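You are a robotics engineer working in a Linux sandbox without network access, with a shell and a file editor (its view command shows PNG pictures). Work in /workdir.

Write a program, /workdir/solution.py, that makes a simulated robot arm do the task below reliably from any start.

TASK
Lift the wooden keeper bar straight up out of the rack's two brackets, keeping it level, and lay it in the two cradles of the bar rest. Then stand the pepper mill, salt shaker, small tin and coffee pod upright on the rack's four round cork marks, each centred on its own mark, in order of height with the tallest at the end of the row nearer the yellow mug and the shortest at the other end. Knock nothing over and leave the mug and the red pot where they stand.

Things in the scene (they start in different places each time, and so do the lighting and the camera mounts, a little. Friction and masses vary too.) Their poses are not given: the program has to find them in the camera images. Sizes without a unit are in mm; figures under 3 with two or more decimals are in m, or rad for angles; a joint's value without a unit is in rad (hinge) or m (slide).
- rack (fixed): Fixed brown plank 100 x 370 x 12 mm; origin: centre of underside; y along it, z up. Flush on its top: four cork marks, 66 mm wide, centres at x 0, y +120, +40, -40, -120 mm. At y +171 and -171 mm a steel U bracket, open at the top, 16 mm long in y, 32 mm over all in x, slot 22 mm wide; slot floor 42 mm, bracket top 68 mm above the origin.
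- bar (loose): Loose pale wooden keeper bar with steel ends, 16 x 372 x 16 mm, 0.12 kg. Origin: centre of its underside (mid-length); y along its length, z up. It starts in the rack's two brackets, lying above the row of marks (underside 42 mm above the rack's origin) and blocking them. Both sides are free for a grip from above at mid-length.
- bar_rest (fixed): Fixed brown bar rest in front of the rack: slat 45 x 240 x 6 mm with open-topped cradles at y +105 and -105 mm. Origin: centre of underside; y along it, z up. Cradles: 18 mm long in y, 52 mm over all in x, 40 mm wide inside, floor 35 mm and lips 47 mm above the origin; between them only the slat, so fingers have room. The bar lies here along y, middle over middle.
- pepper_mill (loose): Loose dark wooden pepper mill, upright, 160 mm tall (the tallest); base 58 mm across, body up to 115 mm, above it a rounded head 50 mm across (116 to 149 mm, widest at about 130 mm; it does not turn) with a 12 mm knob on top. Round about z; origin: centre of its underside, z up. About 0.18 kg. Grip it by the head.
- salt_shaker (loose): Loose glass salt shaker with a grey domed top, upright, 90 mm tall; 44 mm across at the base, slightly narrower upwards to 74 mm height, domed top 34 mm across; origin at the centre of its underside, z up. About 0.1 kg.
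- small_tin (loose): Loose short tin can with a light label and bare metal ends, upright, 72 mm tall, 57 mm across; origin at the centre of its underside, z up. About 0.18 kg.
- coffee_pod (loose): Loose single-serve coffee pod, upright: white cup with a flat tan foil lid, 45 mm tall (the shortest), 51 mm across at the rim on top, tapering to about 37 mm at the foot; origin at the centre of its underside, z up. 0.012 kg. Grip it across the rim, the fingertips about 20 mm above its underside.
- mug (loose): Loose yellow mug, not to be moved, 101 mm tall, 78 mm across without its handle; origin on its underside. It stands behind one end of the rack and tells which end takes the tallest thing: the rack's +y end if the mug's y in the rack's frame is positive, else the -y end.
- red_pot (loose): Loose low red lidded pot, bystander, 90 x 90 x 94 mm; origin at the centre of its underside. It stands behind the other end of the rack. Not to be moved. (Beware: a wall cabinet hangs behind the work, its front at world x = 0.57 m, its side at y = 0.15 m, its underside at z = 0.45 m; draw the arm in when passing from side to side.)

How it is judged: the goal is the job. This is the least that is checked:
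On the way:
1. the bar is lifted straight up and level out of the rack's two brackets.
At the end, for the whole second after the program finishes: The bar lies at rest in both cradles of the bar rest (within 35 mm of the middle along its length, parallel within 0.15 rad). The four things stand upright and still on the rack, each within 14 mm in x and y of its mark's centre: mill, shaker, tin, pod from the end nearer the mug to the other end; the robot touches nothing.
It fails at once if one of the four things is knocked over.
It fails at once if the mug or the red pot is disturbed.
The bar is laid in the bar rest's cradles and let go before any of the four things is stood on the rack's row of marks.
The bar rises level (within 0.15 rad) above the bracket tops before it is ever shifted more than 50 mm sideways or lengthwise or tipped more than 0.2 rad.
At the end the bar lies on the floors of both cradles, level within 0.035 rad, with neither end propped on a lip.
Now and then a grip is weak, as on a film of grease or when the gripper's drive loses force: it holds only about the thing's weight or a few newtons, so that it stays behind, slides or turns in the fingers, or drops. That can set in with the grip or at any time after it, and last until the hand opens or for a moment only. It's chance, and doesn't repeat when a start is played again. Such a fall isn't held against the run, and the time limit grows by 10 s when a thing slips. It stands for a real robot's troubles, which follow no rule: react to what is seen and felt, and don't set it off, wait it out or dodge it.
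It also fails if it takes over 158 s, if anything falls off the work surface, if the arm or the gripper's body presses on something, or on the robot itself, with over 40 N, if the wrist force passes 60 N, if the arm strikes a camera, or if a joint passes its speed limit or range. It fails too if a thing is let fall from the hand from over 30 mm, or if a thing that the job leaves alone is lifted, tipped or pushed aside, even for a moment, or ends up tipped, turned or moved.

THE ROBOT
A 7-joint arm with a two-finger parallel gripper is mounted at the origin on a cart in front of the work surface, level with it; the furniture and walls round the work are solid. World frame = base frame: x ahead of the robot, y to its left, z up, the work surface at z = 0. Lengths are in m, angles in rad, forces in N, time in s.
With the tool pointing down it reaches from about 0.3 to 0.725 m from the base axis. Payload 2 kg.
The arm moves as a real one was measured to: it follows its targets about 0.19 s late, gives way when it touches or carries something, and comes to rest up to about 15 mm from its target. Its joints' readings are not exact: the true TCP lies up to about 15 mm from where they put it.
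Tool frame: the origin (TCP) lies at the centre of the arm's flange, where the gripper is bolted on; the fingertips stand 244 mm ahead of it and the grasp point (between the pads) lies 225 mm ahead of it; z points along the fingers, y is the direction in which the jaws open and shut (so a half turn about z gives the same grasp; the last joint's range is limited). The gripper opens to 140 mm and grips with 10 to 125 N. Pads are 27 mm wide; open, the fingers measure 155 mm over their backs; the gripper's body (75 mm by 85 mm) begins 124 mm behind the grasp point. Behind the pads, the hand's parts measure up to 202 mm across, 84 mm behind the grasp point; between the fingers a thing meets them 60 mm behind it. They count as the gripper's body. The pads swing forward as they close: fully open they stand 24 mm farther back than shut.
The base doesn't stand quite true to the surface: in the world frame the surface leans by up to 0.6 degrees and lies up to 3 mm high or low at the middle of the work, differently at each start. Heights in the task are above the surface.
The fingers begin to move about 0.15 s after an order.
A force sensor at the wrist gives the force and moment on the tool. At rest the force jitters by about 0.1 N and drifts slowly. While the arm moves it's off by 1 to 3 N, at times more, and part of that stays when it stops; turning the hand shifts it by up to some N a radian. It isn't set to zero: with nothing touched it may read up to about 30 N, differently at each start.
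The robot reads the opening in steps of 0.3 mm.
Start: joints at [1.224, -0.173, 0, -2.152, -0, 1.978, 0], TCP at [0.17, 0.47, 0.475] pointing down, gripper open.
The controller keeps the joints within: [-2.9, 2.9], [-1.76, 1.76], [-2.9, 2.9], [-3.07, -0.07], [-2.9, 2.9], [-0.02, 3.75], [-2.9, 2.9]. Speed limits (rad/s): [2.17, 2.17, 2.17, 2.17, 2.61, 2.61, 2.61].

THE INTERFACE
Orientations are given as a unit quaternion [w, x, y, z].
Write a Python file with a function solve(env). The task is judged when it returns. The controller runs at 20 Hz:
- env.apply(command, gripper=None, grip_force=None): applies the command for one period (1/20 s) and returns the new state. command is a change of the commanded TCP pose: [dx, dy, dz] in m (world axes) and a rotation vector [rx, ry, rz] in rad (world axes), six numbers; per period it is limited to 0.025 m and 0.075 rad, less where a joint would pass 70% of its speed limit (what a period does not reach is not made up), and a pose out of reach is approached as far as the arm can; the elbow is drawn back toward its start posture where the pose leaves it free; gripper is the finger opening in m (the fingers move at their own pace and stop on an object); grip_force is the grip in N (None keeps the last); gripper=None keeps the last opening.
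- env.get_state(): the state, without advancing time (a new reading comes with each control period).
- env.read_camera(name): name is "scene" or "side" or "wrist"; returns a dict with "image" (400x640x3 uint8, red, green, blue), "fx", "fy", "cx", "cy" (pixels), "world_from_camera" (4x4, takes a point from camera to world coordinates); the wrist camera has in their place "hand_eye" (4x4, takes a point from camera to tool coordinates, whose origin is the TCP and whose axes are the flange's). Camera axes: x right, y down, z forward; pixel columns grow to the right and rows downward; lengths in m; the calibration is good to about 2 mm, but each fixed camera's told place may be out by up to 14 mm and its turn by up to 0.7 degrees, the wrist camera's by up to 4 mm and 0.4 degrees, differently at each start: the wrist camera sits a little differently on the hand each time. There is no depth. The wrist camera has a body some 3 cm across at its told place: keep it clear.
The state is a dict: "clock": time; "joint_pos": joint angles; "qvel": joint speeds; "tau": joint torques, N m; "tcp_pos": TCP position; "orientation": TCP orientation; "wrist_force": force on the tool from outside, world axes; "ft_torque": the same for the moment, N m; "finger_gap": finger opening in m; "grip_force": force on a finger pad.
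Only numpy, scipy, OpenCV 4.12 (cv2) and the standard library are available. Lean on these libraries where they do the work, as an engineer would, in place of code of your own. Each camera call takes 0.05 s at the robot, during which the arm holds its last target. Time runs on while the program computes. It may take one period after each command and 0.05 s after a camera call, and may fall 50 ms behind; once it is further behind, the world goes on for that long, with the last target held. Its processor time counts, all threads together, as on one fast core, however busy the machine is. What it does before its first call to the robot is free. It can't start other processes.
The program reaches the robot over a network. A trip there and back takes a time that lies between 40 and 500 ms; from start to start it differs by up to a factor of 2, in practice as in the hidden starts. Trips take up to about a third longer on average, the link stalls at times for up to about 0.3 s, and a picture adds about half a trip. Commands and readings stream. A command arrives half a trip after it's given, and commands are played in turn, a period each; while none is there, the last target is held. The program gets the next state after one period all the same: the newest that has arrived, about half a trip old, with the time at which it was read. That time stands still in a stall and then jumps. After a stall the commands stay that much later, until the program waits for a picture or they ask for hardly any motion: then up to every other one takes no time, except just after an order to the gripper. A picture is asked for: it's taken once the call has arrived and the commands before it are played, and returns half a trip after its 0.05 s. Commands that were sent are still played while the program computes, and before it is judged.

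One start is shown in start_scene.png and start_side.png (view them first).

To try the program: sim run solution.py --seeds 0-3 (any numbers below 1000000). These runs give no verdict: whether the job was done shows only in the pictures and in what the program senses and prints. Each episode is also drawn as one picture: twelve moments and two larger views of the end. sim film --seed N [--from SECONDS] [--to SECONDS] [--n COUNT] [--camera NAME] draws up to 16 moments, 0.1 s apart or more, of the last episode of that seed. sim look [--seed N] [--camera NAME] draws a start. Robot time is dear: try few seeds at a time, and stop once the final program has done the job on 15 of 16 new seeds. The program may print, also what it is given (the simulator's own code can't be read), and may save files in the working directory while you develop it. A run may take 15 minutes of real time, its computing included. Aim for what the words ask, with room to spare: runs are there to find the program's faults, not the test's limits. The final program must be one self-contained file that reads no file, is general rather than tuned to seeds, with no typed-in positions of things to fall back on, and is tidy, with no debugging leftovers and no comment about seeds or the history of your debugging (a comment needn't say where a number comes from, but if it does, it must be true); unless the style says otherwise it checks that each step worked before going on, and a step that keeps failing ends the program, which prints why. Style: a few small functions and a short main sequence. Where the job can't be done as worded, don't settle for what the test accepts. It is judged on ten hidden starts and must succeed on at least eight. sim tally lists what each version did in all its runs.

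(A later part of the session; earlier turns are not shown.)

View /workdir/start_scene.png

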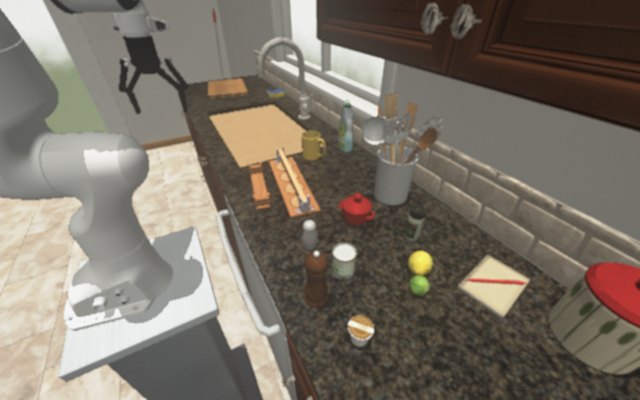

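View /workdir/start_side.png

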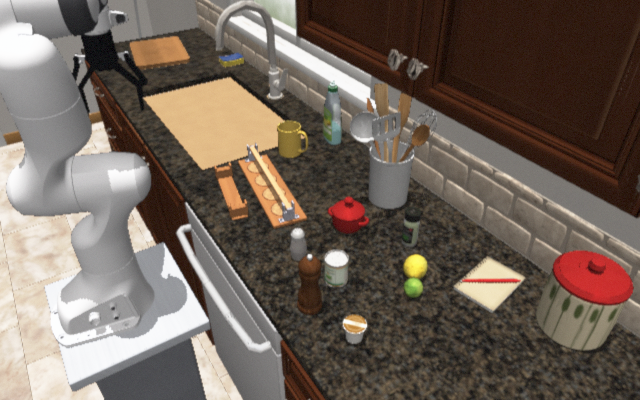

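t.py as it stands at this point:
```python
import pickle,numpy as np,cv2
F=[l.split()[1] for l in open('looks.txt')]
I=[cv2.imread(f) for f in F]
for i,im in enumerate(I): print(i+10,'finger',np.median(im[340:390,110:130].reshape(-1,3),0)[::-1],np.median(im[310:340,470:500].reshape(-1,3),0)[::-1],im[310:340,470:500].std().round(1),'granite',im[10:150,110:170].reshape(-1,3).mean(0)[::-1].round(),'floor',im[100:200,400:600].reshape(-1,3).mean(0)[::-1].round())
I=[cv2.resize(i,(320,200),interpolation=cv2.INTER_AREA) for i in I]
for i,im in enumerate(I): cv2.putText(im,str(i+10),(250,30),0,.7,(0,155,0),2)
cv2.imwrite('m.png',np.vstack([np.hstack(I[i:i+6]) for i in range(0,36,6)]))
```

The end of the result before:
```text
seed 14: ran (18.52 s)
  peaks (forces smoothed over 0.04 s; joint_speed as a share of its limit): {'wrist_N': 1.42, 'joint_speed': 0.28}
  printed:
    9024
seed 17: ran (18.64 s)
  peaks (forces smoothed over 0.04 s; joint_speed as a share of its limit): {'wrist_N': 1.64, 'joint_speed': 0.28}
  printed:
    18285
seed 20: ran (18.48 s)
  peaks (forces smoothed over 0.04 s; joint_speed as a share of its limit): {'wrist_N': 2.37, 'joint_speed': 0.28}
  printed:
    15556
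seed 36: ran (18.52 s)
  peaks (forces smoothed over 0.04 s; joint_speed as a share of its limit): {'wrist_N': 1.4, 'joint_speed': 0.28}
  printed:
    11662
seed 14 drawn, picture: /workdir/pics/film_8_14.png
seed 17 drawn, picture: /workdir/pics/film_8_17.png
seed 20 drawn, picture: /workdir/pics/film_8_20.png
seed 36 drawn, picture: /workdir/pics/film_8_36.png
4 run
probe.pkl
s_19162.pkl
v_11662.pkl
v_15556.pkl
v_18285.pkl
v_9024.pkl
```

```bash
cd /workdir; python3 -c "
import cv2,numpy as np,pickle
R=[]
for k in (9024,18285,15556,11662):
  f,p,l=pickle.load(open(f'd/v_{k}.pkl','rb'))
  R.append(np.vstack([cv2.resize(c['image'][...,::-1],(480,300),interpolation=cv2.INTER_AREA) for c in p]))
cv2.imwrite('m.png',np.hstack(R))"
```

View /workdir/m.png

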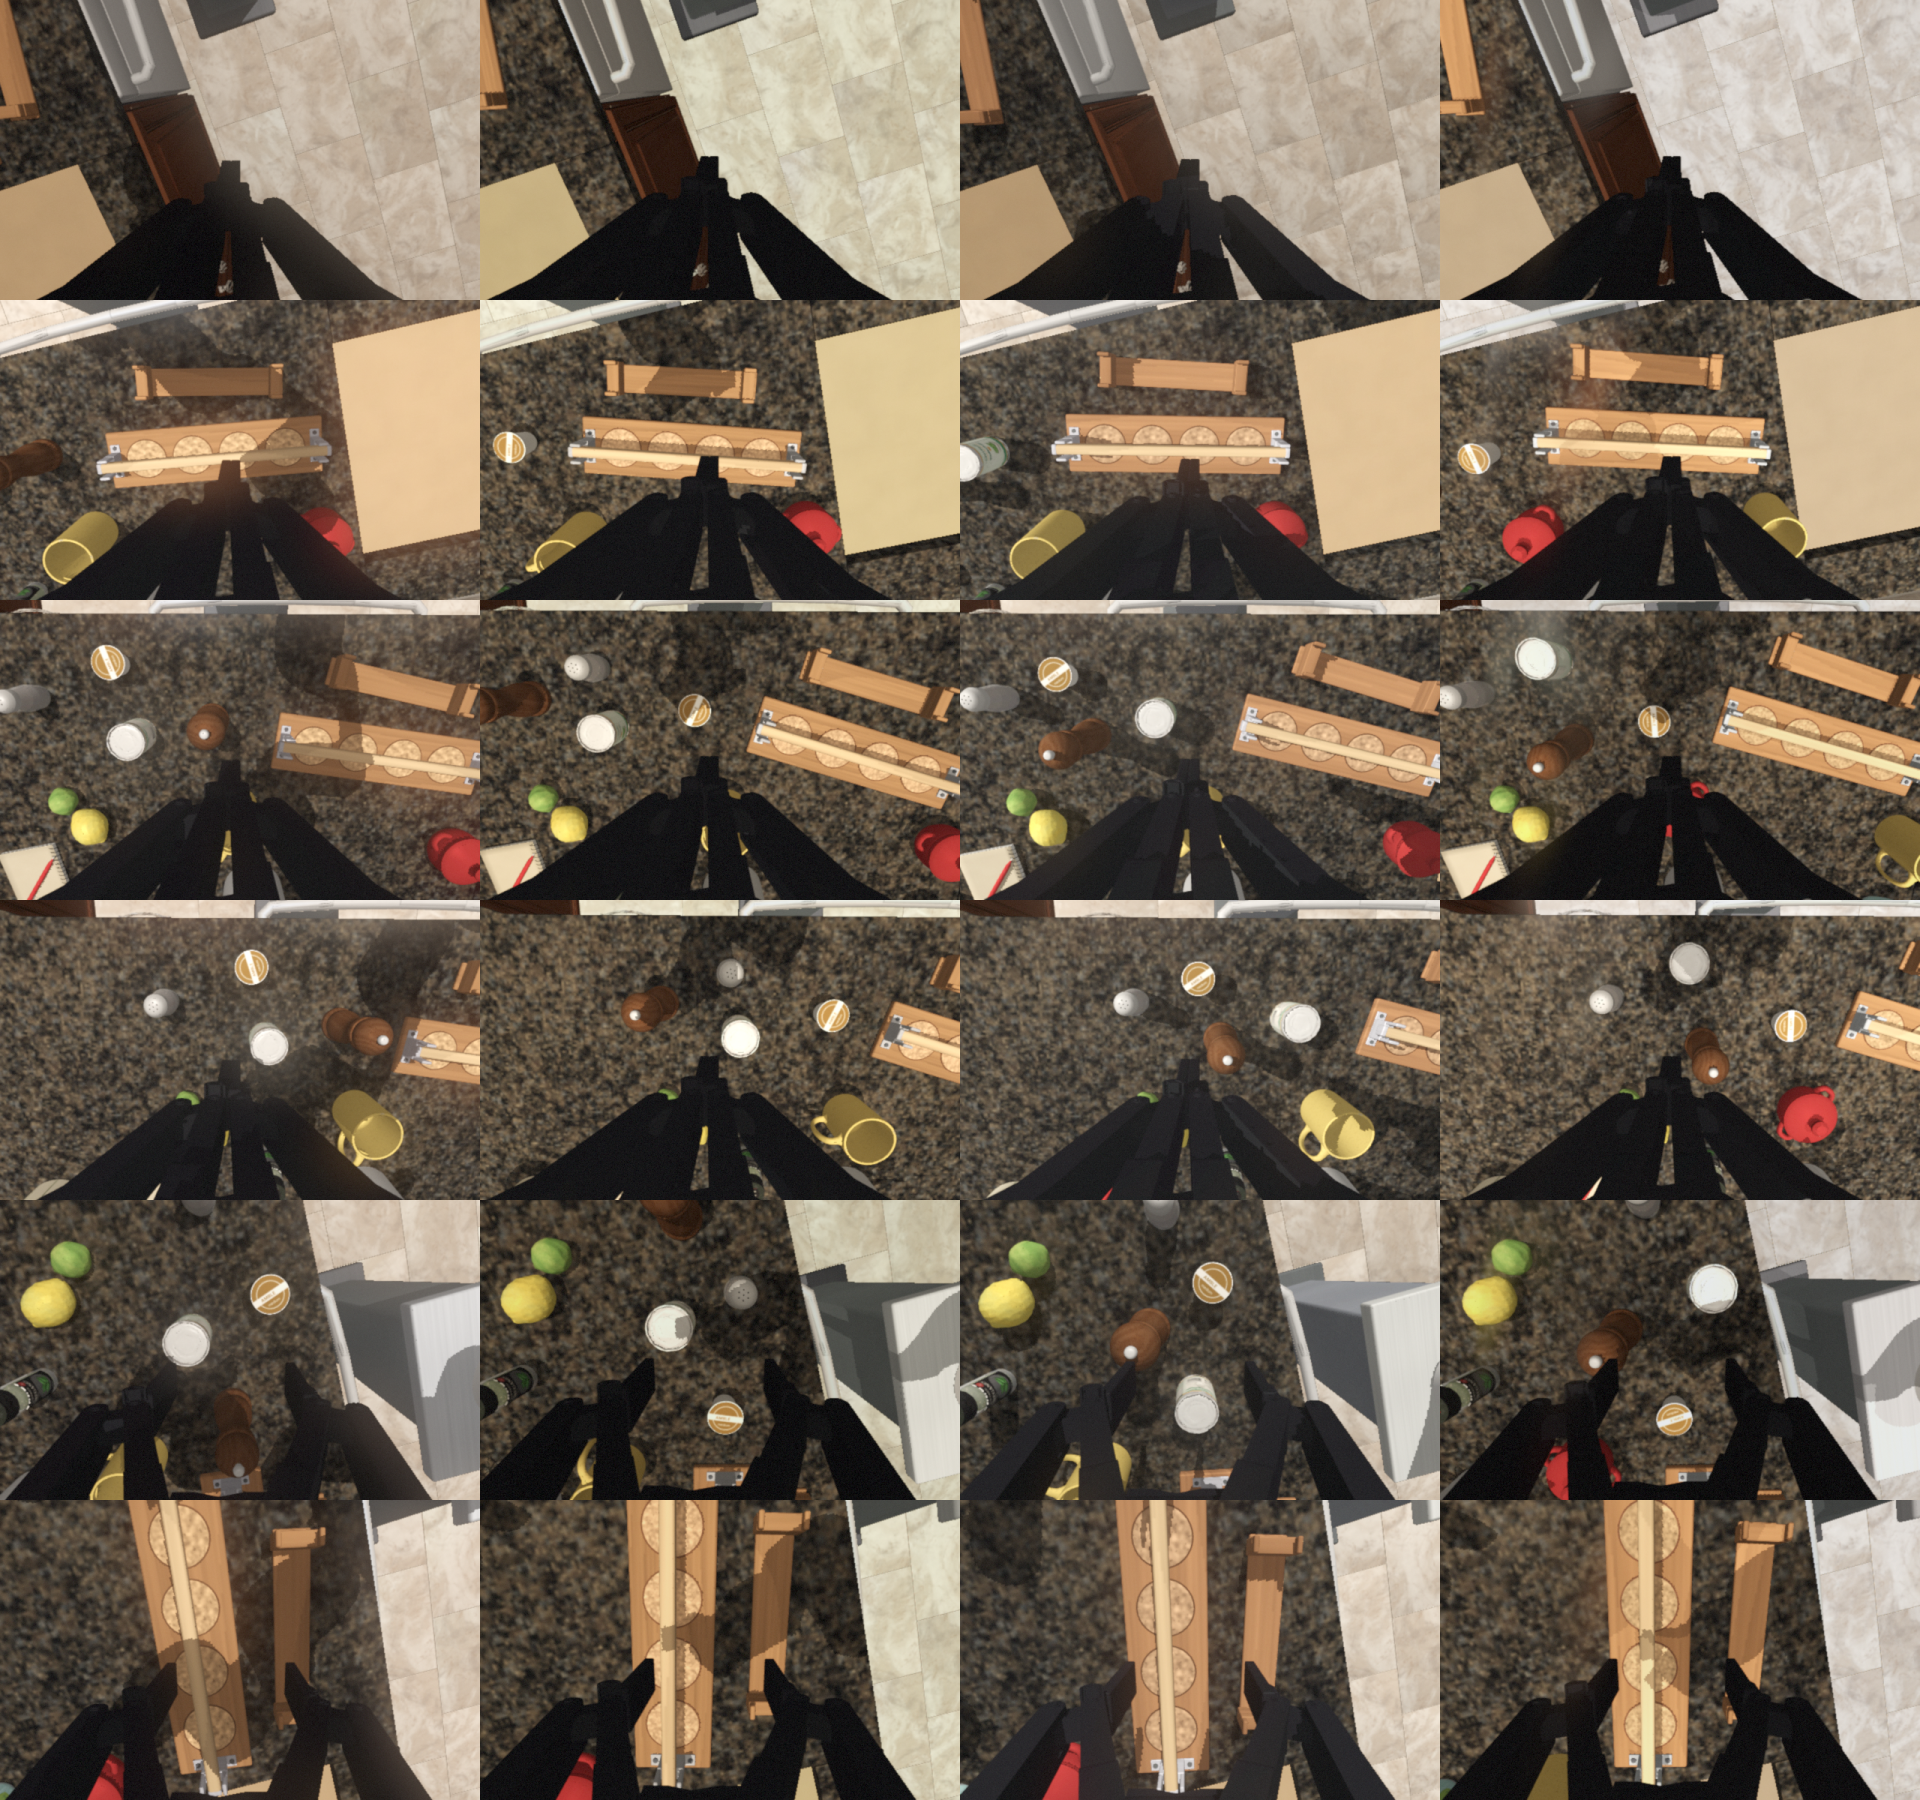

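```bash
cd /workdir; cat > vis.py <<'E'
import cv2
import numpy as np
from scipy.spatial.transform import Rotation

# Colours as (log R/G, log G/B) over the counter's own, their spread, and the least brightness.
WOOD = (0.22, 0.23, 0.11, 40)
CORK = (0.13, 0.17, 0.10, 60)
PALE = (0.06, 0.13, 0.10, 85)
DARK_WOOD = (0.32, 0.18, 0.12, 15)
FOIL = (0.15, 0.33, 0.17, 60)
METAL = (-0.08, -0.14, 0.08, 70)
YELLOW = (0.05, 0.65, 0.18, 40)
RED = (1.2, -0.1, 0.5, 30)


def ring(radius, z, colour, y=0.0, count=32):
    """Outline points of a level circle: rows of (point, outward normal, colour)."""
    a = np.linspace(0, 2 * np.pi, count, endpoint=False)
    normal = np.c_[np.cos(a), np.sin(a), 0 * a]
    return np.c_[radius * normal + [0, y, z], normal, np.tile(colour, (count, 1))]


def edges(start, end, normal, colour, count):
    """Outline points of a straight edge and of its mirror images in x and y."""
    half = np.c_[np.linspace(start, end, count), np.tile([*normal, 0, *colour], (count, 1))]
    return np.vstack([half * [sx, sy, 1, sx, sy, 1, 1, 1, 1, 1] for sx in (1, -1) for sy in (1, -1)])


RACK = np.vstack([edges((.05, .01, .012), (.05, .18, .012), (1, 0), WOOD, 10),
                  edges((.035, .185, .012), (.046, .185, .012), (0, 1), WOOD, 4)])
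MARKS = np.vstack([ring(.033, .012, CORK, y, 16) for y in (-.12, -.04, .04, .12)])
REST = np.vstack([edges((.0225, .005, .006), (.0225, .085, .006), (1, 0), WOOD, 8),
                  edges((.003, .114, .035), (.016, .114, .035), (0, 1), WOOD, 4)])
BAR = np.vstack([edges((.008, .004, .016), (.008, .165, .016), (1, 0), PALE, 16),
                 edges((.001, .186, .016), (.005, .186, .016), (0, 1), METAL, 2)])
OUT = dict(mill=np.vstack([ring(.025, .130, DARK_WOOD), ring(.006, .154, METAL, count=12)]),
           shaker=ring(.017, .077, METAL), tin=ring(.0285, .072, METAL), pod=ring(.0255, .045, FOIL))


class View:
    def __init__(self, picture, world_from_camera, tint=None):
        log = np.log(cv2.GaussianBlur(picture['image'].astype('f4'), (0, 0), 0.7) + 6)
        red, green, blue = cv2.split(log)
        chroma = cv2.merge([red - green, green - blue])
        self.tint = np.median(chroma[20:200:2, ::4], axis=(0, 1)) if tint is None else tint
        self.maps = np.dstack([chroma - self.tint, (red + green + blue) / 3])
        k = np.array([[picture['fx'], 0, picture['cx']], [0, picture['fy'], picture['cy']], [0, 0, 1]])
        self.matrix = (k @ np.linalg.inv(world_from_camera)[:3]).astype('f4')
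        self.image = picture['image']

    def pixels(self, points):
        uvw = points @ self.matrix[:, :3].T + self.matrix[:, 3]
        return uvw[..., :2] / uvw[..., 2:]

    def sample(self, points):
        return cv2.remap(self.maps, self.pixels(points).astype('f4'), None, cv2.INTER_LINEAR)


def likeness(sample, colour):
    a, b, spread, floor = np.transpose(colour).astype('f4')
    miss = ((sample[..., 0] - a) ** 2 + ((sample[..., 1] - b) / 1.4) ** 2) / spread ** 2
    return np.exp(-miss) * np.clip((sample[..., 2] - np.log(floor)) * 3, 0, 1)


def placed(poses, points):
    """The points (n, 3) at each of the poses (m, [x, y, z, yaw, pitch])."""
    turn = Rotation.from_euler('ZX', poses[:, 3:]).as_matrix().astype('f4')
    return points.astype('f4') @ turn.transpose(0, 2, 1) + poses[:, None, :3].astype('f4')


def match(outline, poses, views, reach):
    point, normal, colour = outline[:, :3], outline[:, 3:6], outline[:, 6:]
    probes = [placed(poses, point + normal * d) for d in (reach, -reach, -max(reach, 0.004))]
    total = 0
    for view in views:
        outer, inner, deep = (view.sample(p) for p in probes)
        step = (inner - outer) ** 2 @ np.float32([16, 6, 1])
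        total = total + (step / (step + 0.3) * likeness(deep, colour) * (outer[..., 2] > 0)).mean(axis=1)
    return total / len(views)


def search(outline, views, guess, span, step=0.004):
    """Coarse-to-fine grid search within guess +- span. Returns the best pose and its match."""
    arm = max(np.abs(outline[:, 1]).max(), 0.05)
    scale = np.array([1, 1, 2.5, 1 / arm, 2.5 / arm])
    pose, span = np.array(guess, float), np.array(span, float)
    while step > 0.0003:
        axes = [np.arange(-n, n + 1) for n in np.ceil(span / (step * scale) - 1e-6)]
        grid = pose + np.stack(np.meshgrid(*axes), -1).reshape(-1, 5) * step * scale
        score = np.concatenate([match(outline, part, views, max(0.7 * step, 0.0012))
                                for part in np.array_split(grid, len(grid) // 1000 + 1)])
        pose, span, step = grid[score.argmax()], np.minimum(span, step * scale), step / 2
    return pose, float(score.max())
E
cat > t.py <<'E'
import pickle,time,sys
from vis import *
cv2.setNumThreads(1)
np.set_printoptions(precision=4,suppress=True,linewidth=200)
def cam(c,shift):
    s=c['state'];T=np.eye(4);T[:3,:3]=Rotation.from_quat(s['orientation'],scalar_first=True).as_matrix();T[:3,3]=s['tcp_pos']
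    H=c['hand_eye'].copy();H[:3,3]+=shift
    return T@H
def draw(v,o,p):
    for u in v.pixels(placed(p[None],o[:,:3]))[0]: cv2.circle(v.image,tuple((u*16).astype(int)),8,(0,255,0),-1,shift=4)
cols=[]
for k in (9024,18285,15556,11662):
    f,p,l=pickle.load(open(f'd/v_{k}.pkl','rb'))
    g=cv2.cvtColor(p[0]['image'],cv2.COLOR_RGB2GRAY).astype('f4')
    t=np.zeros((24,44),'f4')+1; t[12:,10:34]=0
    r=cv2.matchTemplate(g[170:250,260:360],t,cv2.TM_CCOEFF_NORMED);_,m,_,(u,v)=cv2.minMaxLoc(r)
    u+=260+21.5;v+=170+11.5
    c=p[0];H=c['hand_eye'];ray=H[:3,:3]@[(u-c['cx'])/c['fx'],(v-c['cy'])/c['fy'],1]
    shift=np.array([-.0135,0,.244])-(H[:3,3]+ray*(.244-H[2,3])/ray[2])
    print(k,'tip',u,v,m,shift)
    tint=View(p[3],np.eye(4)).tint
    print('tints',[View(c,np.eye(4)).tint for c in p])
    V=[View(c,cam(c,shift),tint) for c in p]
    t0=time.process_time()
    rack,s=search(RACK,V[1:2],[.48,.22,0,0,0],[.12,.16,0,.7,0],.012)
    print('rack',rack,s,time.process_time()-t0)
    RM=np.vstack([RACK,MARKS])
    for i in (1,2,5):
        r,s=search(RM,[V[i]],rack,[.008,.008,.02,.03,0.01],.004);print('  ',i,r,s,time.process_time()-t0);draw(V[i],RM,r)
        if i==1: rack=r
        r,s=search(BAR,[V[i]],r+[0,0,.042,0,0],[.008,.008,0,.03,0],.002);print('      bar',r,s);draw(V[i],BAR,r)
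    rest,s=search(REST,V[1:2],rack+[-.13,.03,0,0,0],[.05,.06,0,.3,0],.008);print('rest',rest,s,time.process_time()-t0)
    for i in (1,2,5):
        r,s=search(REST,[V[i]],rest,[.008,.008,0,.03,0],.004);print('  ',i,r,s);draw(V[i],REST,r)
    for n,o in OUT.items():
        q,s=search(o,V[2:4],[.42,-.2,rack[2],0,0],[.14,.25,0,0,0],.005)
        q2,s2=search(o,V[2:4],q,[.008,.008,.02,0,0],.002)
        print(n,q[:3],round(s,2),q2[:3],round(s2,2),round(time.process_time()-t0,2),end=' ')
        for i in (2,3,4):
            r,s=search(o,[V[i]],q2,[.012,.012,0,0,0],.002);print((r-q2)[:2]*1e3,round(s,2),end=' ');draw(V[i],o,r)
        print()
    cols.append(np.vstack([v.image[:300,80:560,::-1] for v in V[1:]]))
cv2.imwrite('m.png',np.hstack(cols))
E
OMP_NUM_THREADS=1 python3 t.py
```

View /workdir/m.png

```text
9024 tip 307.5 213.5 0.7800269722938538 [-0.0014  0.0022  0.    ]
tints [array([0.0842, 0.1054], dtype=float32), array([0.1532, 0.2019], dtype=float32), array([0.1287, 0.1548], dtype=float32), array([0.1216, 0.15  ], dtype=float32), array([0.0922, 0.1299], dtype=float32), array([0.1413, 0.1739], dtype=float32)]
rack [ 0.519   0.2013  0.     -0.15    0.    ] 0.227201908826828 0.44324816300000003
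   1 [ 0.5185  0.2023  0.0037 -0.1527 -0.0135] 0.20218029618263245 0.866060499
      bar [ 0.517   0.2033  0.0457 -0.15   -0.0135] 0.19872252643108368
   2 [ 0.5145  0.1913  0.0025 -0.1554 -0.0405] 0.2283647209405899 1.318091342
      bar [ 0.513   0.1913  0.0445 -0.1581 -0.0405] 0.15561264753341675
   5 [ 0.5165  0.2043  0.0037 -0.1473 -0.0135] 0.3379509747028351 1.769416501
      bar [ 0.514   0.2048  0.0457 -0.15   -0.0135] 0.25040754675865173
rest [ 0.4005  0.2243  0.0037 -0.2185 -0.0135] 0.4526508152484894 1.887621027
   1 [ 0.4005  0.2243  0.0037 -0.2185 -0.0135] 0.4526508152484894
   2 [ 0.3985  0.2132  0.0037 -0.2185 -0.0135] 0.3010859191417694
   5 [ 0.399   0.2228  0.0037 -0.2097 -0.0135] 0.5313016176223755
mill [ 0.4469 -0.0925  0.0037] 0.3 [ 0.4454 -0.0925 -0.    ] 0.33 2.18 [ 2.5 -0.5] 0.45 [-1.  -0.5] 0.43 [0.5 3. ] 0.31 
shaker [ 0.4075 -0.3916  0.0037] 0.19 [ 0.4095 -0.3981 -0.0163] 0.21 2.42 [  4.5 -12. ] 0.15 [-0.5  0. ] 0.29 [ 4. 15.] 0.01 
tin [ 0.4713 -0.2231  0.0037] 0.25 [ 0.4713 -0.2161  0.0212] 0.27 2.65 [0. 0.] 0.48 [-5. -9.] 0.33 [-3. -8.] 0.39 
pod [ 0.3556 -0.25    0.0037] 0.37 [ 0.3556 -0.25    0.0025] 0.37 2.88 [ 2.  -1.5] 0.45 [-2.  0.] 0.4 [1.5 3. ] 0.51 
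18285 tip 305.5 207.5 0.7642552256584167 [ 0.0024  0.001  -0.    ]
tints [array([0.0453, 0.1314], dtype=float32), array([0.1052, 0.2242], dtype=float32), array([0.1268, 0.1961], dtype=float32), array([0.1242, 0.1935], dtype=float32), array([0.0873, 0.1556], dtype=float32), array([0.1314, 0.1997], dtype=float32)]
rack [ 0.5183  0.1926  0.     -0.302   0.    ] 0.25373467803001404 0.24333825099999995
   1 [ 0.5188  0.1956  0.01   -0.302   0.0135] 0.2290889173746109 0.4794780169999999
      bar [ 0.5173  0.1946  0.052  -0.302   0.0135] 0.2315911203622818
   2 [ 0.5158  0.1841  0.01   -0.3047 -0.0203] 0.2924032211303711 0.7387011220000002
      bar [ 0.5143  0.1826  0.052  -0.3047 -0.0203] 0.21865135431289673
   5 [ 0.5158  0.1966  0.01   -0.2993 -0.0068] 0.36519134044647217 1.0033593229999997
      bar [ 0.5178  0.2061  0.052  -0.2993 -0.0068] 0.2573406994342804
rest [ 0.4018  0.2141  0.01   -0.2889  0.0135] 0.5220560431480408 1.0687567700000002
   1 [ 0.4018  0.2141  0.01   -0.2889  0.0135] 0.5220560431480408
   2 [ 0.4003  0.2016  0.01   -0.2889  0.0135] 0.41091540455818176
   5 [ 0.3998  0.2131  0.01   -0.2845  0.0135] 0.584425687789917
mill [ 0.4147 -0.3641  0.01  ] 0.3 [ 0.4167 -0.3696 -0.0062] 0.31 1.24 [-1. 12.] 0.16 [0. 0.] 0.54 [2.  3.5] 0.1 
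shaker [ 0.3697 -0.2472  0.01  ] 0.32 [ 0.3692 -0.2497  0.005 ] 0.33 1.37 [0. 0.] 0.44 [-1.5  0.5] 0.24 [-1.5  1. ] 0.34 
tin [ 0.4609 -0.2356  0.01  ] 0.37 [ 0.4624 -0.2356  0.005 ] 0.38 1.5 [3. 0.] 0.45 [-0.5  0. ] 0.54 [0.5 2. ] 0.58 
pod [ 0.4306 -0.0931  0.01  ] 0.29 [ 0.4341 -0.0881 -0.0037] 0.43 1.63 [2.  0.5] 0.51 [-1.   1.5] 0.46 [-2.  2.] 0.52 
15556 tip 306.5 211.5 0.8058801889419556 [-0.0001  0.0016  0.    ]
tints [array([0.0749, 0.1008], dtype=float32), array([0.1353, 0.1795], dtype=float32), array([0.0949, 0.1373], dtype=float32), array([0.0925, 0.1373], dtype=float32), array([0.0765, 0.1203], dtype=float32), array([0.1089, 0.1503], dtype=float32)]
rack [ 0.507   0.2054  0.     -0.2473  0.    ] 0.28868627548217773 0.23918946800000018
   1 [ 0.506   0.2064  0.005  -0.2527 -0.0068] 0.26166221499443054 0.4751732940000002
      bar [ 0.503   0.2034  0.047  -0.25   -0.0068] 0.29361170530319214
   2 [ 0.502   0.1949  0.0037 -0.2527 -0.0338] 0.33066514134407043 0.7355772739999997
      bar [ 0.4985  0.1914  0.0457 -0.2527 -0.0338] 0.2484017014503479
   5 [ 0.503   0.2094  0.005  -0.2473 -0.0068] 0.34550464153289795 1.0091973879999996
      bar [ 0.503   0.2179  0.047  -0.2473 -0.0068] 0.3160634934902191
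rest [ 0.392   0.2344  0.005  -0.2878 -0.0068] 0.5232738852500916 1.0763215710000003
   1 [ 0.392   0.2344  0.005  -0.2878 -0.0068] 0.5232738852500916
   2 [ 0.3945  0.2379  0.005  -0.2922 -0.0068] 0.42865514755249023
   5 [ 0.3895  0.2339  0.005  -0.279  -0.0068] 0.5739891529083252
mill [ 0.4706 -0.2319  0.005 ] 0.27 [ 0.4706 -0.2319  0.0037] 0.28 1.25 [ 4.5 -5.5] 0.36 [-1.  0.] 0.43 [0.5 3.5] 0.45 
shaker [ 0.4066 -0.3756  0.005 ] 0.19 [ 0.4061 -0.3741  0.01  ] 0.22 1.38 [ 4.  -0.5] 0.25 [0.  0.5] 0.31 [-1.  14.5] 0.07 
tin [ 0.4372 -0.1181  0.005 ] 0.26 [ 0.4392 -0.1146 -0.0037] 0.27 1.51 [ 4.5 -4. ] 0.25 [-0.5  0. ] 0.36 [0.5 5. ] 0.32 
pod [ 0.3747 -0.2706  0.005 ] 0.4 [ 0.3747 -0.2701  0.0063] 0.4 1.64 [0.5 0. ] 0.48 [-3.  0.] 0.45 [-2.  3.] 0.54 
11662 tip 308.5 207.5 0.7899883389472961 [0.0024 0.0028 0.    ]
tints [array([0.0469, 0.0535], dtype=float32), array([0.1178, 0.1956], dtype=float32), array([0.1183, 0.1809], dtype=float32), array([0.1184, 0.177 ], dtype=float32), array([0.0868, 0.1504], dtype=float32), array([0.1366, 0.1983], dtype=float32)]
rack [ 0.5033  0.2035  0.     -0.2858  0.    ] 0.3322649598121643 0.24256090299999933
   1 [ 0.5028  0.204   0.0037 -0.2858  0.    ] 0.26045194268226624 0.47904434600000023
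      bar [ 0.5012  0.2045  0.0457 -0.2777  0.    ] 0.19574148952960968
   2 [ 0.4983  0.1925  0.0025 -0.2885 -0.0338] 0.3292970657348633 0.7386886920000002
      bar [ 0.4973  0.193   0.0445 -0.2831 -0.0338] 0.11948153376579285
   5 [ 0.5003  0.207   0.0037 -0.2831 -0.0203] 0.3936612010002136 1.0044121819999994
      bar [ 0.5013  0.215   0.0457 -0.2724 -0.0203] 0.15997959673404694
rest [ 0.3823  0.226   0.0037 -0.3034  0.    ] 0.4934350252151489 1.0697842929999997
   1 [ 0.3823  0.226   0.0037 -0.3034  0.    ] 0.4934350252151489
   2 [ 0.3798  0.2145  0.0037 -0.3034  0.    ] 0.43619465827941895
   5 [ 0.3803  0.2265  0.0037 -0.299   0.    ] 0.5365109443664551
mill [ 0.4884 -0.2259  0.0037] 0.35 [ 0.4894 -0.2259  0.0012] 0.36 1.24 [ 4.5 -5. ] 0.41 [-1.  0.] 0.54 [0.5 4.5] 0.5 
shaker [ 0.4069 -0.3819  0.0037] 0.26 [ 0.4069 -0.3824  0.0012] 0.26 1.37 [ 3.5 -4. ] 0.3 [-0.5 -0.5] 0.36 [2. 4.] 0.03 
tin [ 0.3538 -0.2544  0.0037] 0.38 [ 0.3538 -0.2544  0.0088] 0.39 1.5 [3.5 2. ] 0.41 [0. 0.] 0.66 [2. 3.] 0.66 
pod [ 0.4522 -0.0897  0.0037] 0.33 [ 0.4517 -0.0917 -0.0038] 0.38 1.63 [ 2.  -1.5] 0.51 [-3.  1.] 0.39 [-1.5  5.5] 0.48
```

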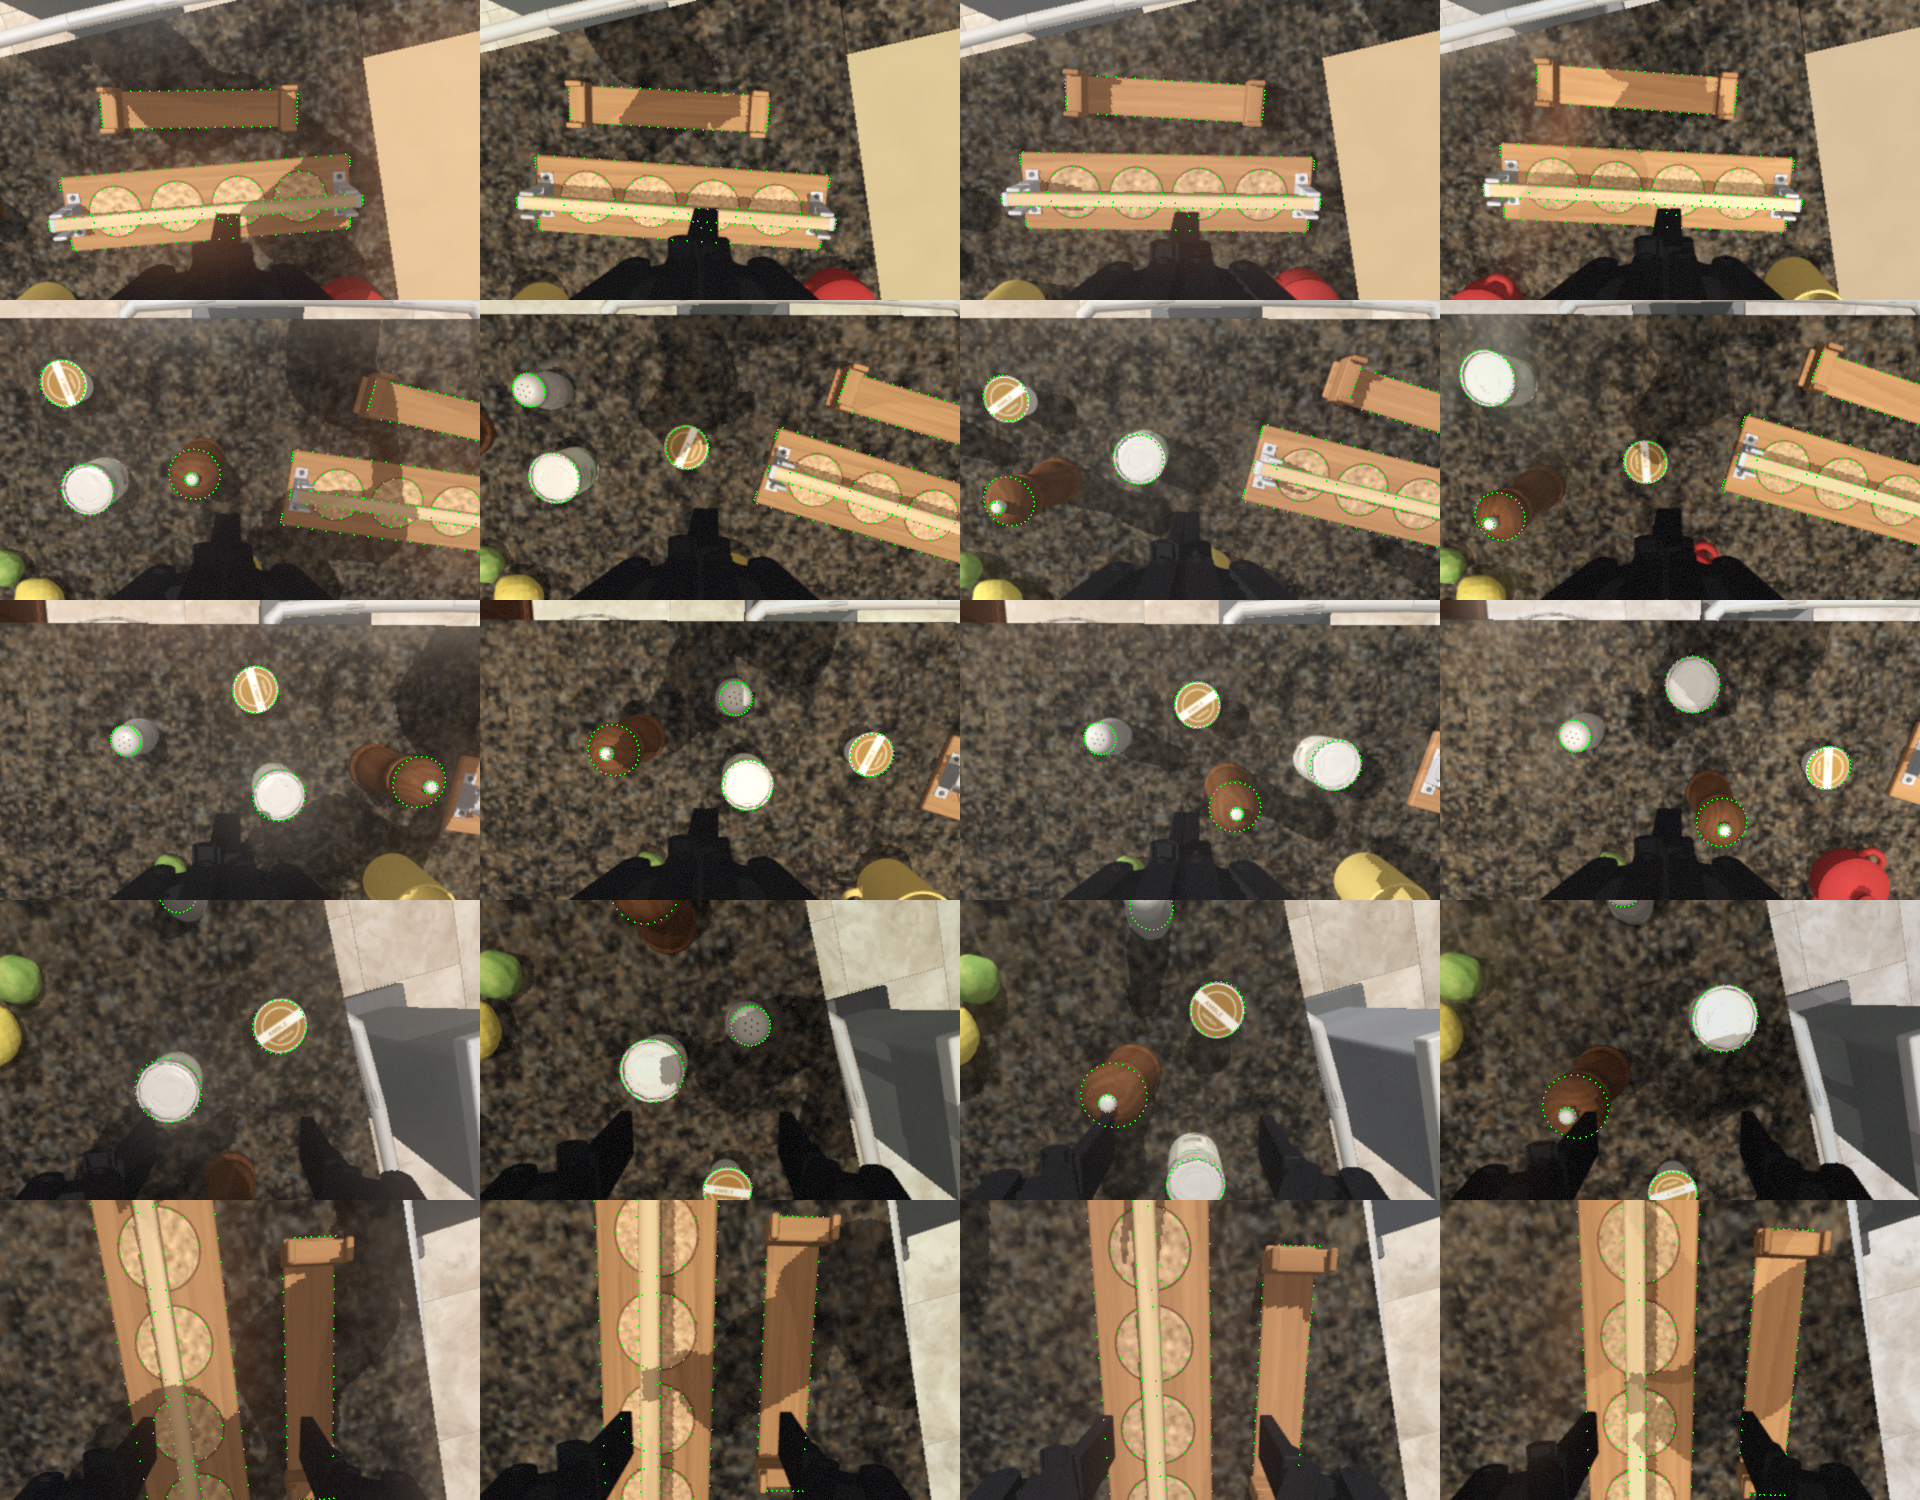

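```bash
cd /workdir; cat > ba.py <<'E'
import pickle,cv2,numpy as np,itertools,sys
from scipy.spatial.transform import Rotation as Ro
from scipy.optimize import least_squares
np.set_printoptions(precision=4,suppress=True,linewidth=200)
def cam(c):
    s=c['state'];T=np.eye(4);T[:3,:3]=Ro.from_quat(s['orientation'],scalar_first=True).as_matrix();T[:3,3]=s['tcp_pos']
    return T@c['hand_eye']
for fn in ['s_19162','v_9024','v_18285','v_15556','v_11662']:
    f,p,l=pickle.load(open(f'd/{fn}.pkl','rb'))
    if fn[0]=='v':p=p[1:]
    c=p[0];T=[cam(c) for c in p]
    sift=cv2.SIFT_create(contrastThreshold=0.01);K=[sift.detectAndCompute(cv2.cvtColor(c['image'],cv2.COLOR_RGB2GRAY),None) for c in p]
    def bp(u,T,k1=0,fs=1,z=0):
        x=(u-[c['cx'],c['cy']])/(c['fx']*fs); x=x*(1+k1*(x**2).sum(1,keepdims=True))
        r=np.c_[x,np.ones(len(x))]@T[:3,:3].T
        return (T[:3,3]+r*((z-T[2,3])/r[:,2:]))[:,:2]
    M=[]
    for i,j in itertools.combinations(range(len(p)),2):
        m=[a for a,b in cv2.BFMatcher().knnMatch(K[i][1],K[j][1],k=2) if a.distance<.7*b.distance]
        if len(m)<15: continue
        u=np.array([K[i][0][a.queryIdx].pt for a in m]);v=np.array([K[j][0][a.trainIdx].pt for a in m])
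        A=bp(u,T[i]);ok=(np.linalg.norm(A-bp(v,T[j]),axis=1)<.025)&(A[:,0]>.27)
        if ok.sum()>15:M.append((i,j,u[ok],v[ok]))
    def res(x,mode):
        k1=x[0]*(mode>0);fs=1+x[1]*(mode>1)
        TT=[]
        for i,t in enumerate(T):
            d=x[2+6*i:8+6*i];t=t.copy();t[:3,3]+=d[:3];t[:3,:3]=Ro.from_rotvec(d[3:]).as_matrix()@t[:3,:3];TT.append(t)
        return np.r_[np.concatenate([(bp(u,TT[i],k1,fs)-bp(v,TT[j],k1,fs)).ravel() for i,j,u,v in M])/.0005,x[2:]/np.tile([.005]*3+[.01]*3,len(T))]
    for mode in (0,1,2):
        r=least_squares(res,np.zeros(2+6*len(T)),args=(mode,),loss='cauchy',x_scale=.01)
        print(fn,mode,len(r.fun),round(r.cost),np.median(np.abs(r.fun))*.5,r.x[:2])
        if mode==1: X=r.x[2:].reshape(-1,6)*1e3
    print(X.round(1))
E
python3 ba.py
```

```text
s_19162 0 51766 91 3.13058794842308e-05 [-0.0835 -0.0572]
s_19162 1 51766 91 3.1343299516581324e-05 [0.0043 0.0505]
s_19162 2 51766 91 3.421371925355077e-05 [0.0059 0.0609]
[[   1.6 -325.7 -479.3   -0.     0.     0. ]
 [  -1.1 -277.2 -378.7   -0.     0.     0. ]
 [ -32.1 -175.  -379.8    0.     0.    -0. ]
 [ -33.9 -175.2 -478.2    0.     0.     0. ]
 [  30.7   14.8 -461.1    0.     0.    -0. ]
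 [  36.7  163.6 -459.9    0.     0.    -0. ]
 [  34.2  163.3 -537.7   -0.    -0.     0. ]
 [  55.5  281.3 -430.3    0.     0.    -0. ]
 [ -33.9   -1.9 -429.3   -0.     0.    -0. ]
 [ -29.1  140.8 -429.7    0.     0.    -0. ]]
v_9024 0 7296 43 9.718780424189388e-05 [0.2699 0.4568]
v_9024 1 7296 43 9.792947536224617e-05 [ 0.002  -0.2007]
v_9024 2 7296 43 9.50512723113528e-05 [0.0056 0.0669]
[[  -1.7 -314.2 -495.6    0.     0.     0. ]
 [  15.9   -0.  -498.8    0.    -0.    -0. ]
 [  23.8  217.5 -498.1    0.    -0.     0. ]
 [  -0.4  233.  -419.8    0.     0.    -0. ]
 [ -52.7 -184.9 -359.6   -0.     0.    -0. ]]
v_18285 0 8920 43 7.785261446624503e-05 [ 0.0012 -0.0505]
v_18285 1 8920 43 7.650161276684386e-05 [ 0.0037 -0.0379]
v_18285 2 8920 43 8.70369505356905e-05 [0.0056 0.0518]
[[  -1.7 -314.1 -495.5    0.     0.     0. ]
 [  15.9   -0.  -498.8    0.     0.    -0. ]
 [  23.8  217.4 -498.1   -0.    -0.    -0. ]
 [  -0.4  233.  -419.8    0.     0.    -0. ]
 [ -52.7 -184.8 -359.5   -0.     0.    -0. ]]
v_15556 0 9528 43 8.284779626568928e-05 [ 0.0243 -0.0987]
v_15556 1 9528 43 8.2982623467176e-05 [-0.0006  0.069 ]
v_15556 2 9528 43 8.771965797835235e-05 [0.0024 0.1017]
[[  -1.7 -314.2 -495.6    0.     0.     0. ]
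 [  15.9   -0.  -498.8    0.     0.    -0. ]
 [  23.8  217.5 -498.1    0.     0.    -0. ]
 [  -0.4  233.  -419.9    0.     0.    -0. ]
 [ -52.7 -184.8 -359.6   -0.     0.     0. ]]
v_11662 0 7850 43 8.892095626489294e-05 [-0.1348  0.1954]
v_11662 1 7850 43 9.182341387248272e-05 [ 0.0041 -0.0339]
v_11662 2 7850 43 9.184845581322598e-05 [0.0041 0.0002]
[[  -1.8 -314.  -495.5   -0.     0.     0. ]
 [  15.9   -0.  -498.8    0.    -0.    -0. ]
 [  23.8  217.5 -498.1    0.    -0.     0. ]
 [  -0.4  233.  -419.8    0.     0.    -0. ]
 [ -52.7 -184.8 -359.5    0.     0.    -0. ]]
```

```bash
cd /workdir; python3 - <<'E'
s=open('ba.py').read()
s=s.replace("(bp(u,TT[i],k1,fs)-bp(v,TT[j],k1,fs)).ravel() for i,j,u,v in M])/.0005","(bp(u,TT[i],k1,fs)-bp(v,TT[j],k1,fs)).ravel()*fs*.9/(TT[i][2,3]+TT[j][2,3]) for i,j,u,v in M])/.0005").replace("u[ok],v[ok]","u[ok][::3],v[ok][::3]")
open('ba.py','w').write(s)
E
python3 ba.py
```

```text
s_19162 0 17322 2648 0.14202468711587543 [-0.5595  0.1702]
s_19162 1 17322 2648 0.14173085405672092 [-0.0002 -0.0582]
s_19162 2 17322 2647 0.14165326564584313 [-0.     -0.0022]
[[-1.5 -1.1 -1.1 -2.2 25.   6.5]
 [-1.6 -1.9 -0.6 -1.7 23.5  2.4]
 [ 2.8 -2.6 -1.6 -2.1 20.7  2.3]
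 [ 3.4 -1.2 -1.8 -1.1 21.6  6.2]
 [-0.5 -0.2  1.1  9.6 16.3  6.4]
 [-0.1  0.3  1.7 11.9 10.7  5.5]
 [ 0.5  0.7  1.6 12.7 10.7  9.1]
 [ 0.2  0.3  2.1 13.8  5.9  4.7]
 [-1.1  3.9  0.7  9.9 14.9  4.8]
 [-0.6  4.9  2.2 15.1  8.9  4.8]]
v_9024 0 2458 393 0.1492484900012419 [-0.0262  0.0003]
v_9024 1 2458 393 0.14958579518113735 [0.0001 0.015 ]
v_9024 2 2458 393 0.14991394643470823 [ 0.0001 -0.0009]
[[-2.1 -0.6  2.1 15.1 24.7  3.3]
 [-1.1 -0.   1.  27.8 18.5  2. ]
 [-0.9 -0.5 -0.3 29.8  9.6  2.8]
 [ 2.3  1.1 -2.7 25.  16.6 -1. ]
 [ 2.1  0.1 -0.6 12.2 27.5 -2.2]]
v_18285 0 2998 548 0.1445811688475419 [ 0.2012 -0.0053]
v_18285 1 2998 548 0.14447945796174677 [-0.0004  0.2047]
v_18285 2 2998 547 0.14347531864390242 [-0.0005 -0.0047]
[[ 0.3  0.1 -1.7 -2.4 25.3  5.9]
 [ 0.5 -0.5  0.9 11.3 17.7  4.8]
 [ 0.6 -2.4  1.8 13.2  9.   5.8]
 [-1.3  0.8 -0.6 11.2  8.9  1.8]
 [-0.   1.7 -3.3 -2.6 21.6 -0.1]]
v_15556 0 3202 534 0.15213420495043378 [-0.0042  0.0266]
v_15556 1 3202 534 0.15239529554635706 [-0.0001 -0.3243]
v_15556 2 3202 533 0.1511944016521694 [-0.0003 -0.0055]
[[-1.7 -0.7  2.9 17.9 32.   4.6]
 [-0.2 -0.8  1.  30.3 25.6  3.5]
 [ 0.7 -1.9 -1.1 32.1 16.7  4.2]
 [ 0.8  1.5 -3.6 22.7 18.4  0.5]
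 [ 0.2  2.1 -0.6  9.5 31.3 -1.2]]
v_11662 0 2642 434 0.1497574946904399 [-0.1133  0.    ]
v_11662 1 2642 434 0.14975438011945202 [-0.     -0.0289]
v_11662 2 2642 434 0.1502620355949314 [-0.0001 -0.0022]
[[-3.  -0.8  1.5 11.  10.8  4.4]
 [-1.4 -0.5  0.8 24.6  3.8  3. ]
 [-0.5 -1.5 -0.2 26.6 -4.8  3.9]
 [ 2.6  2.  -2.2 26.1  3.6 -0.3]
 [ 2.4  1.  -0.7 14.5 14.9 -1.9]]
```

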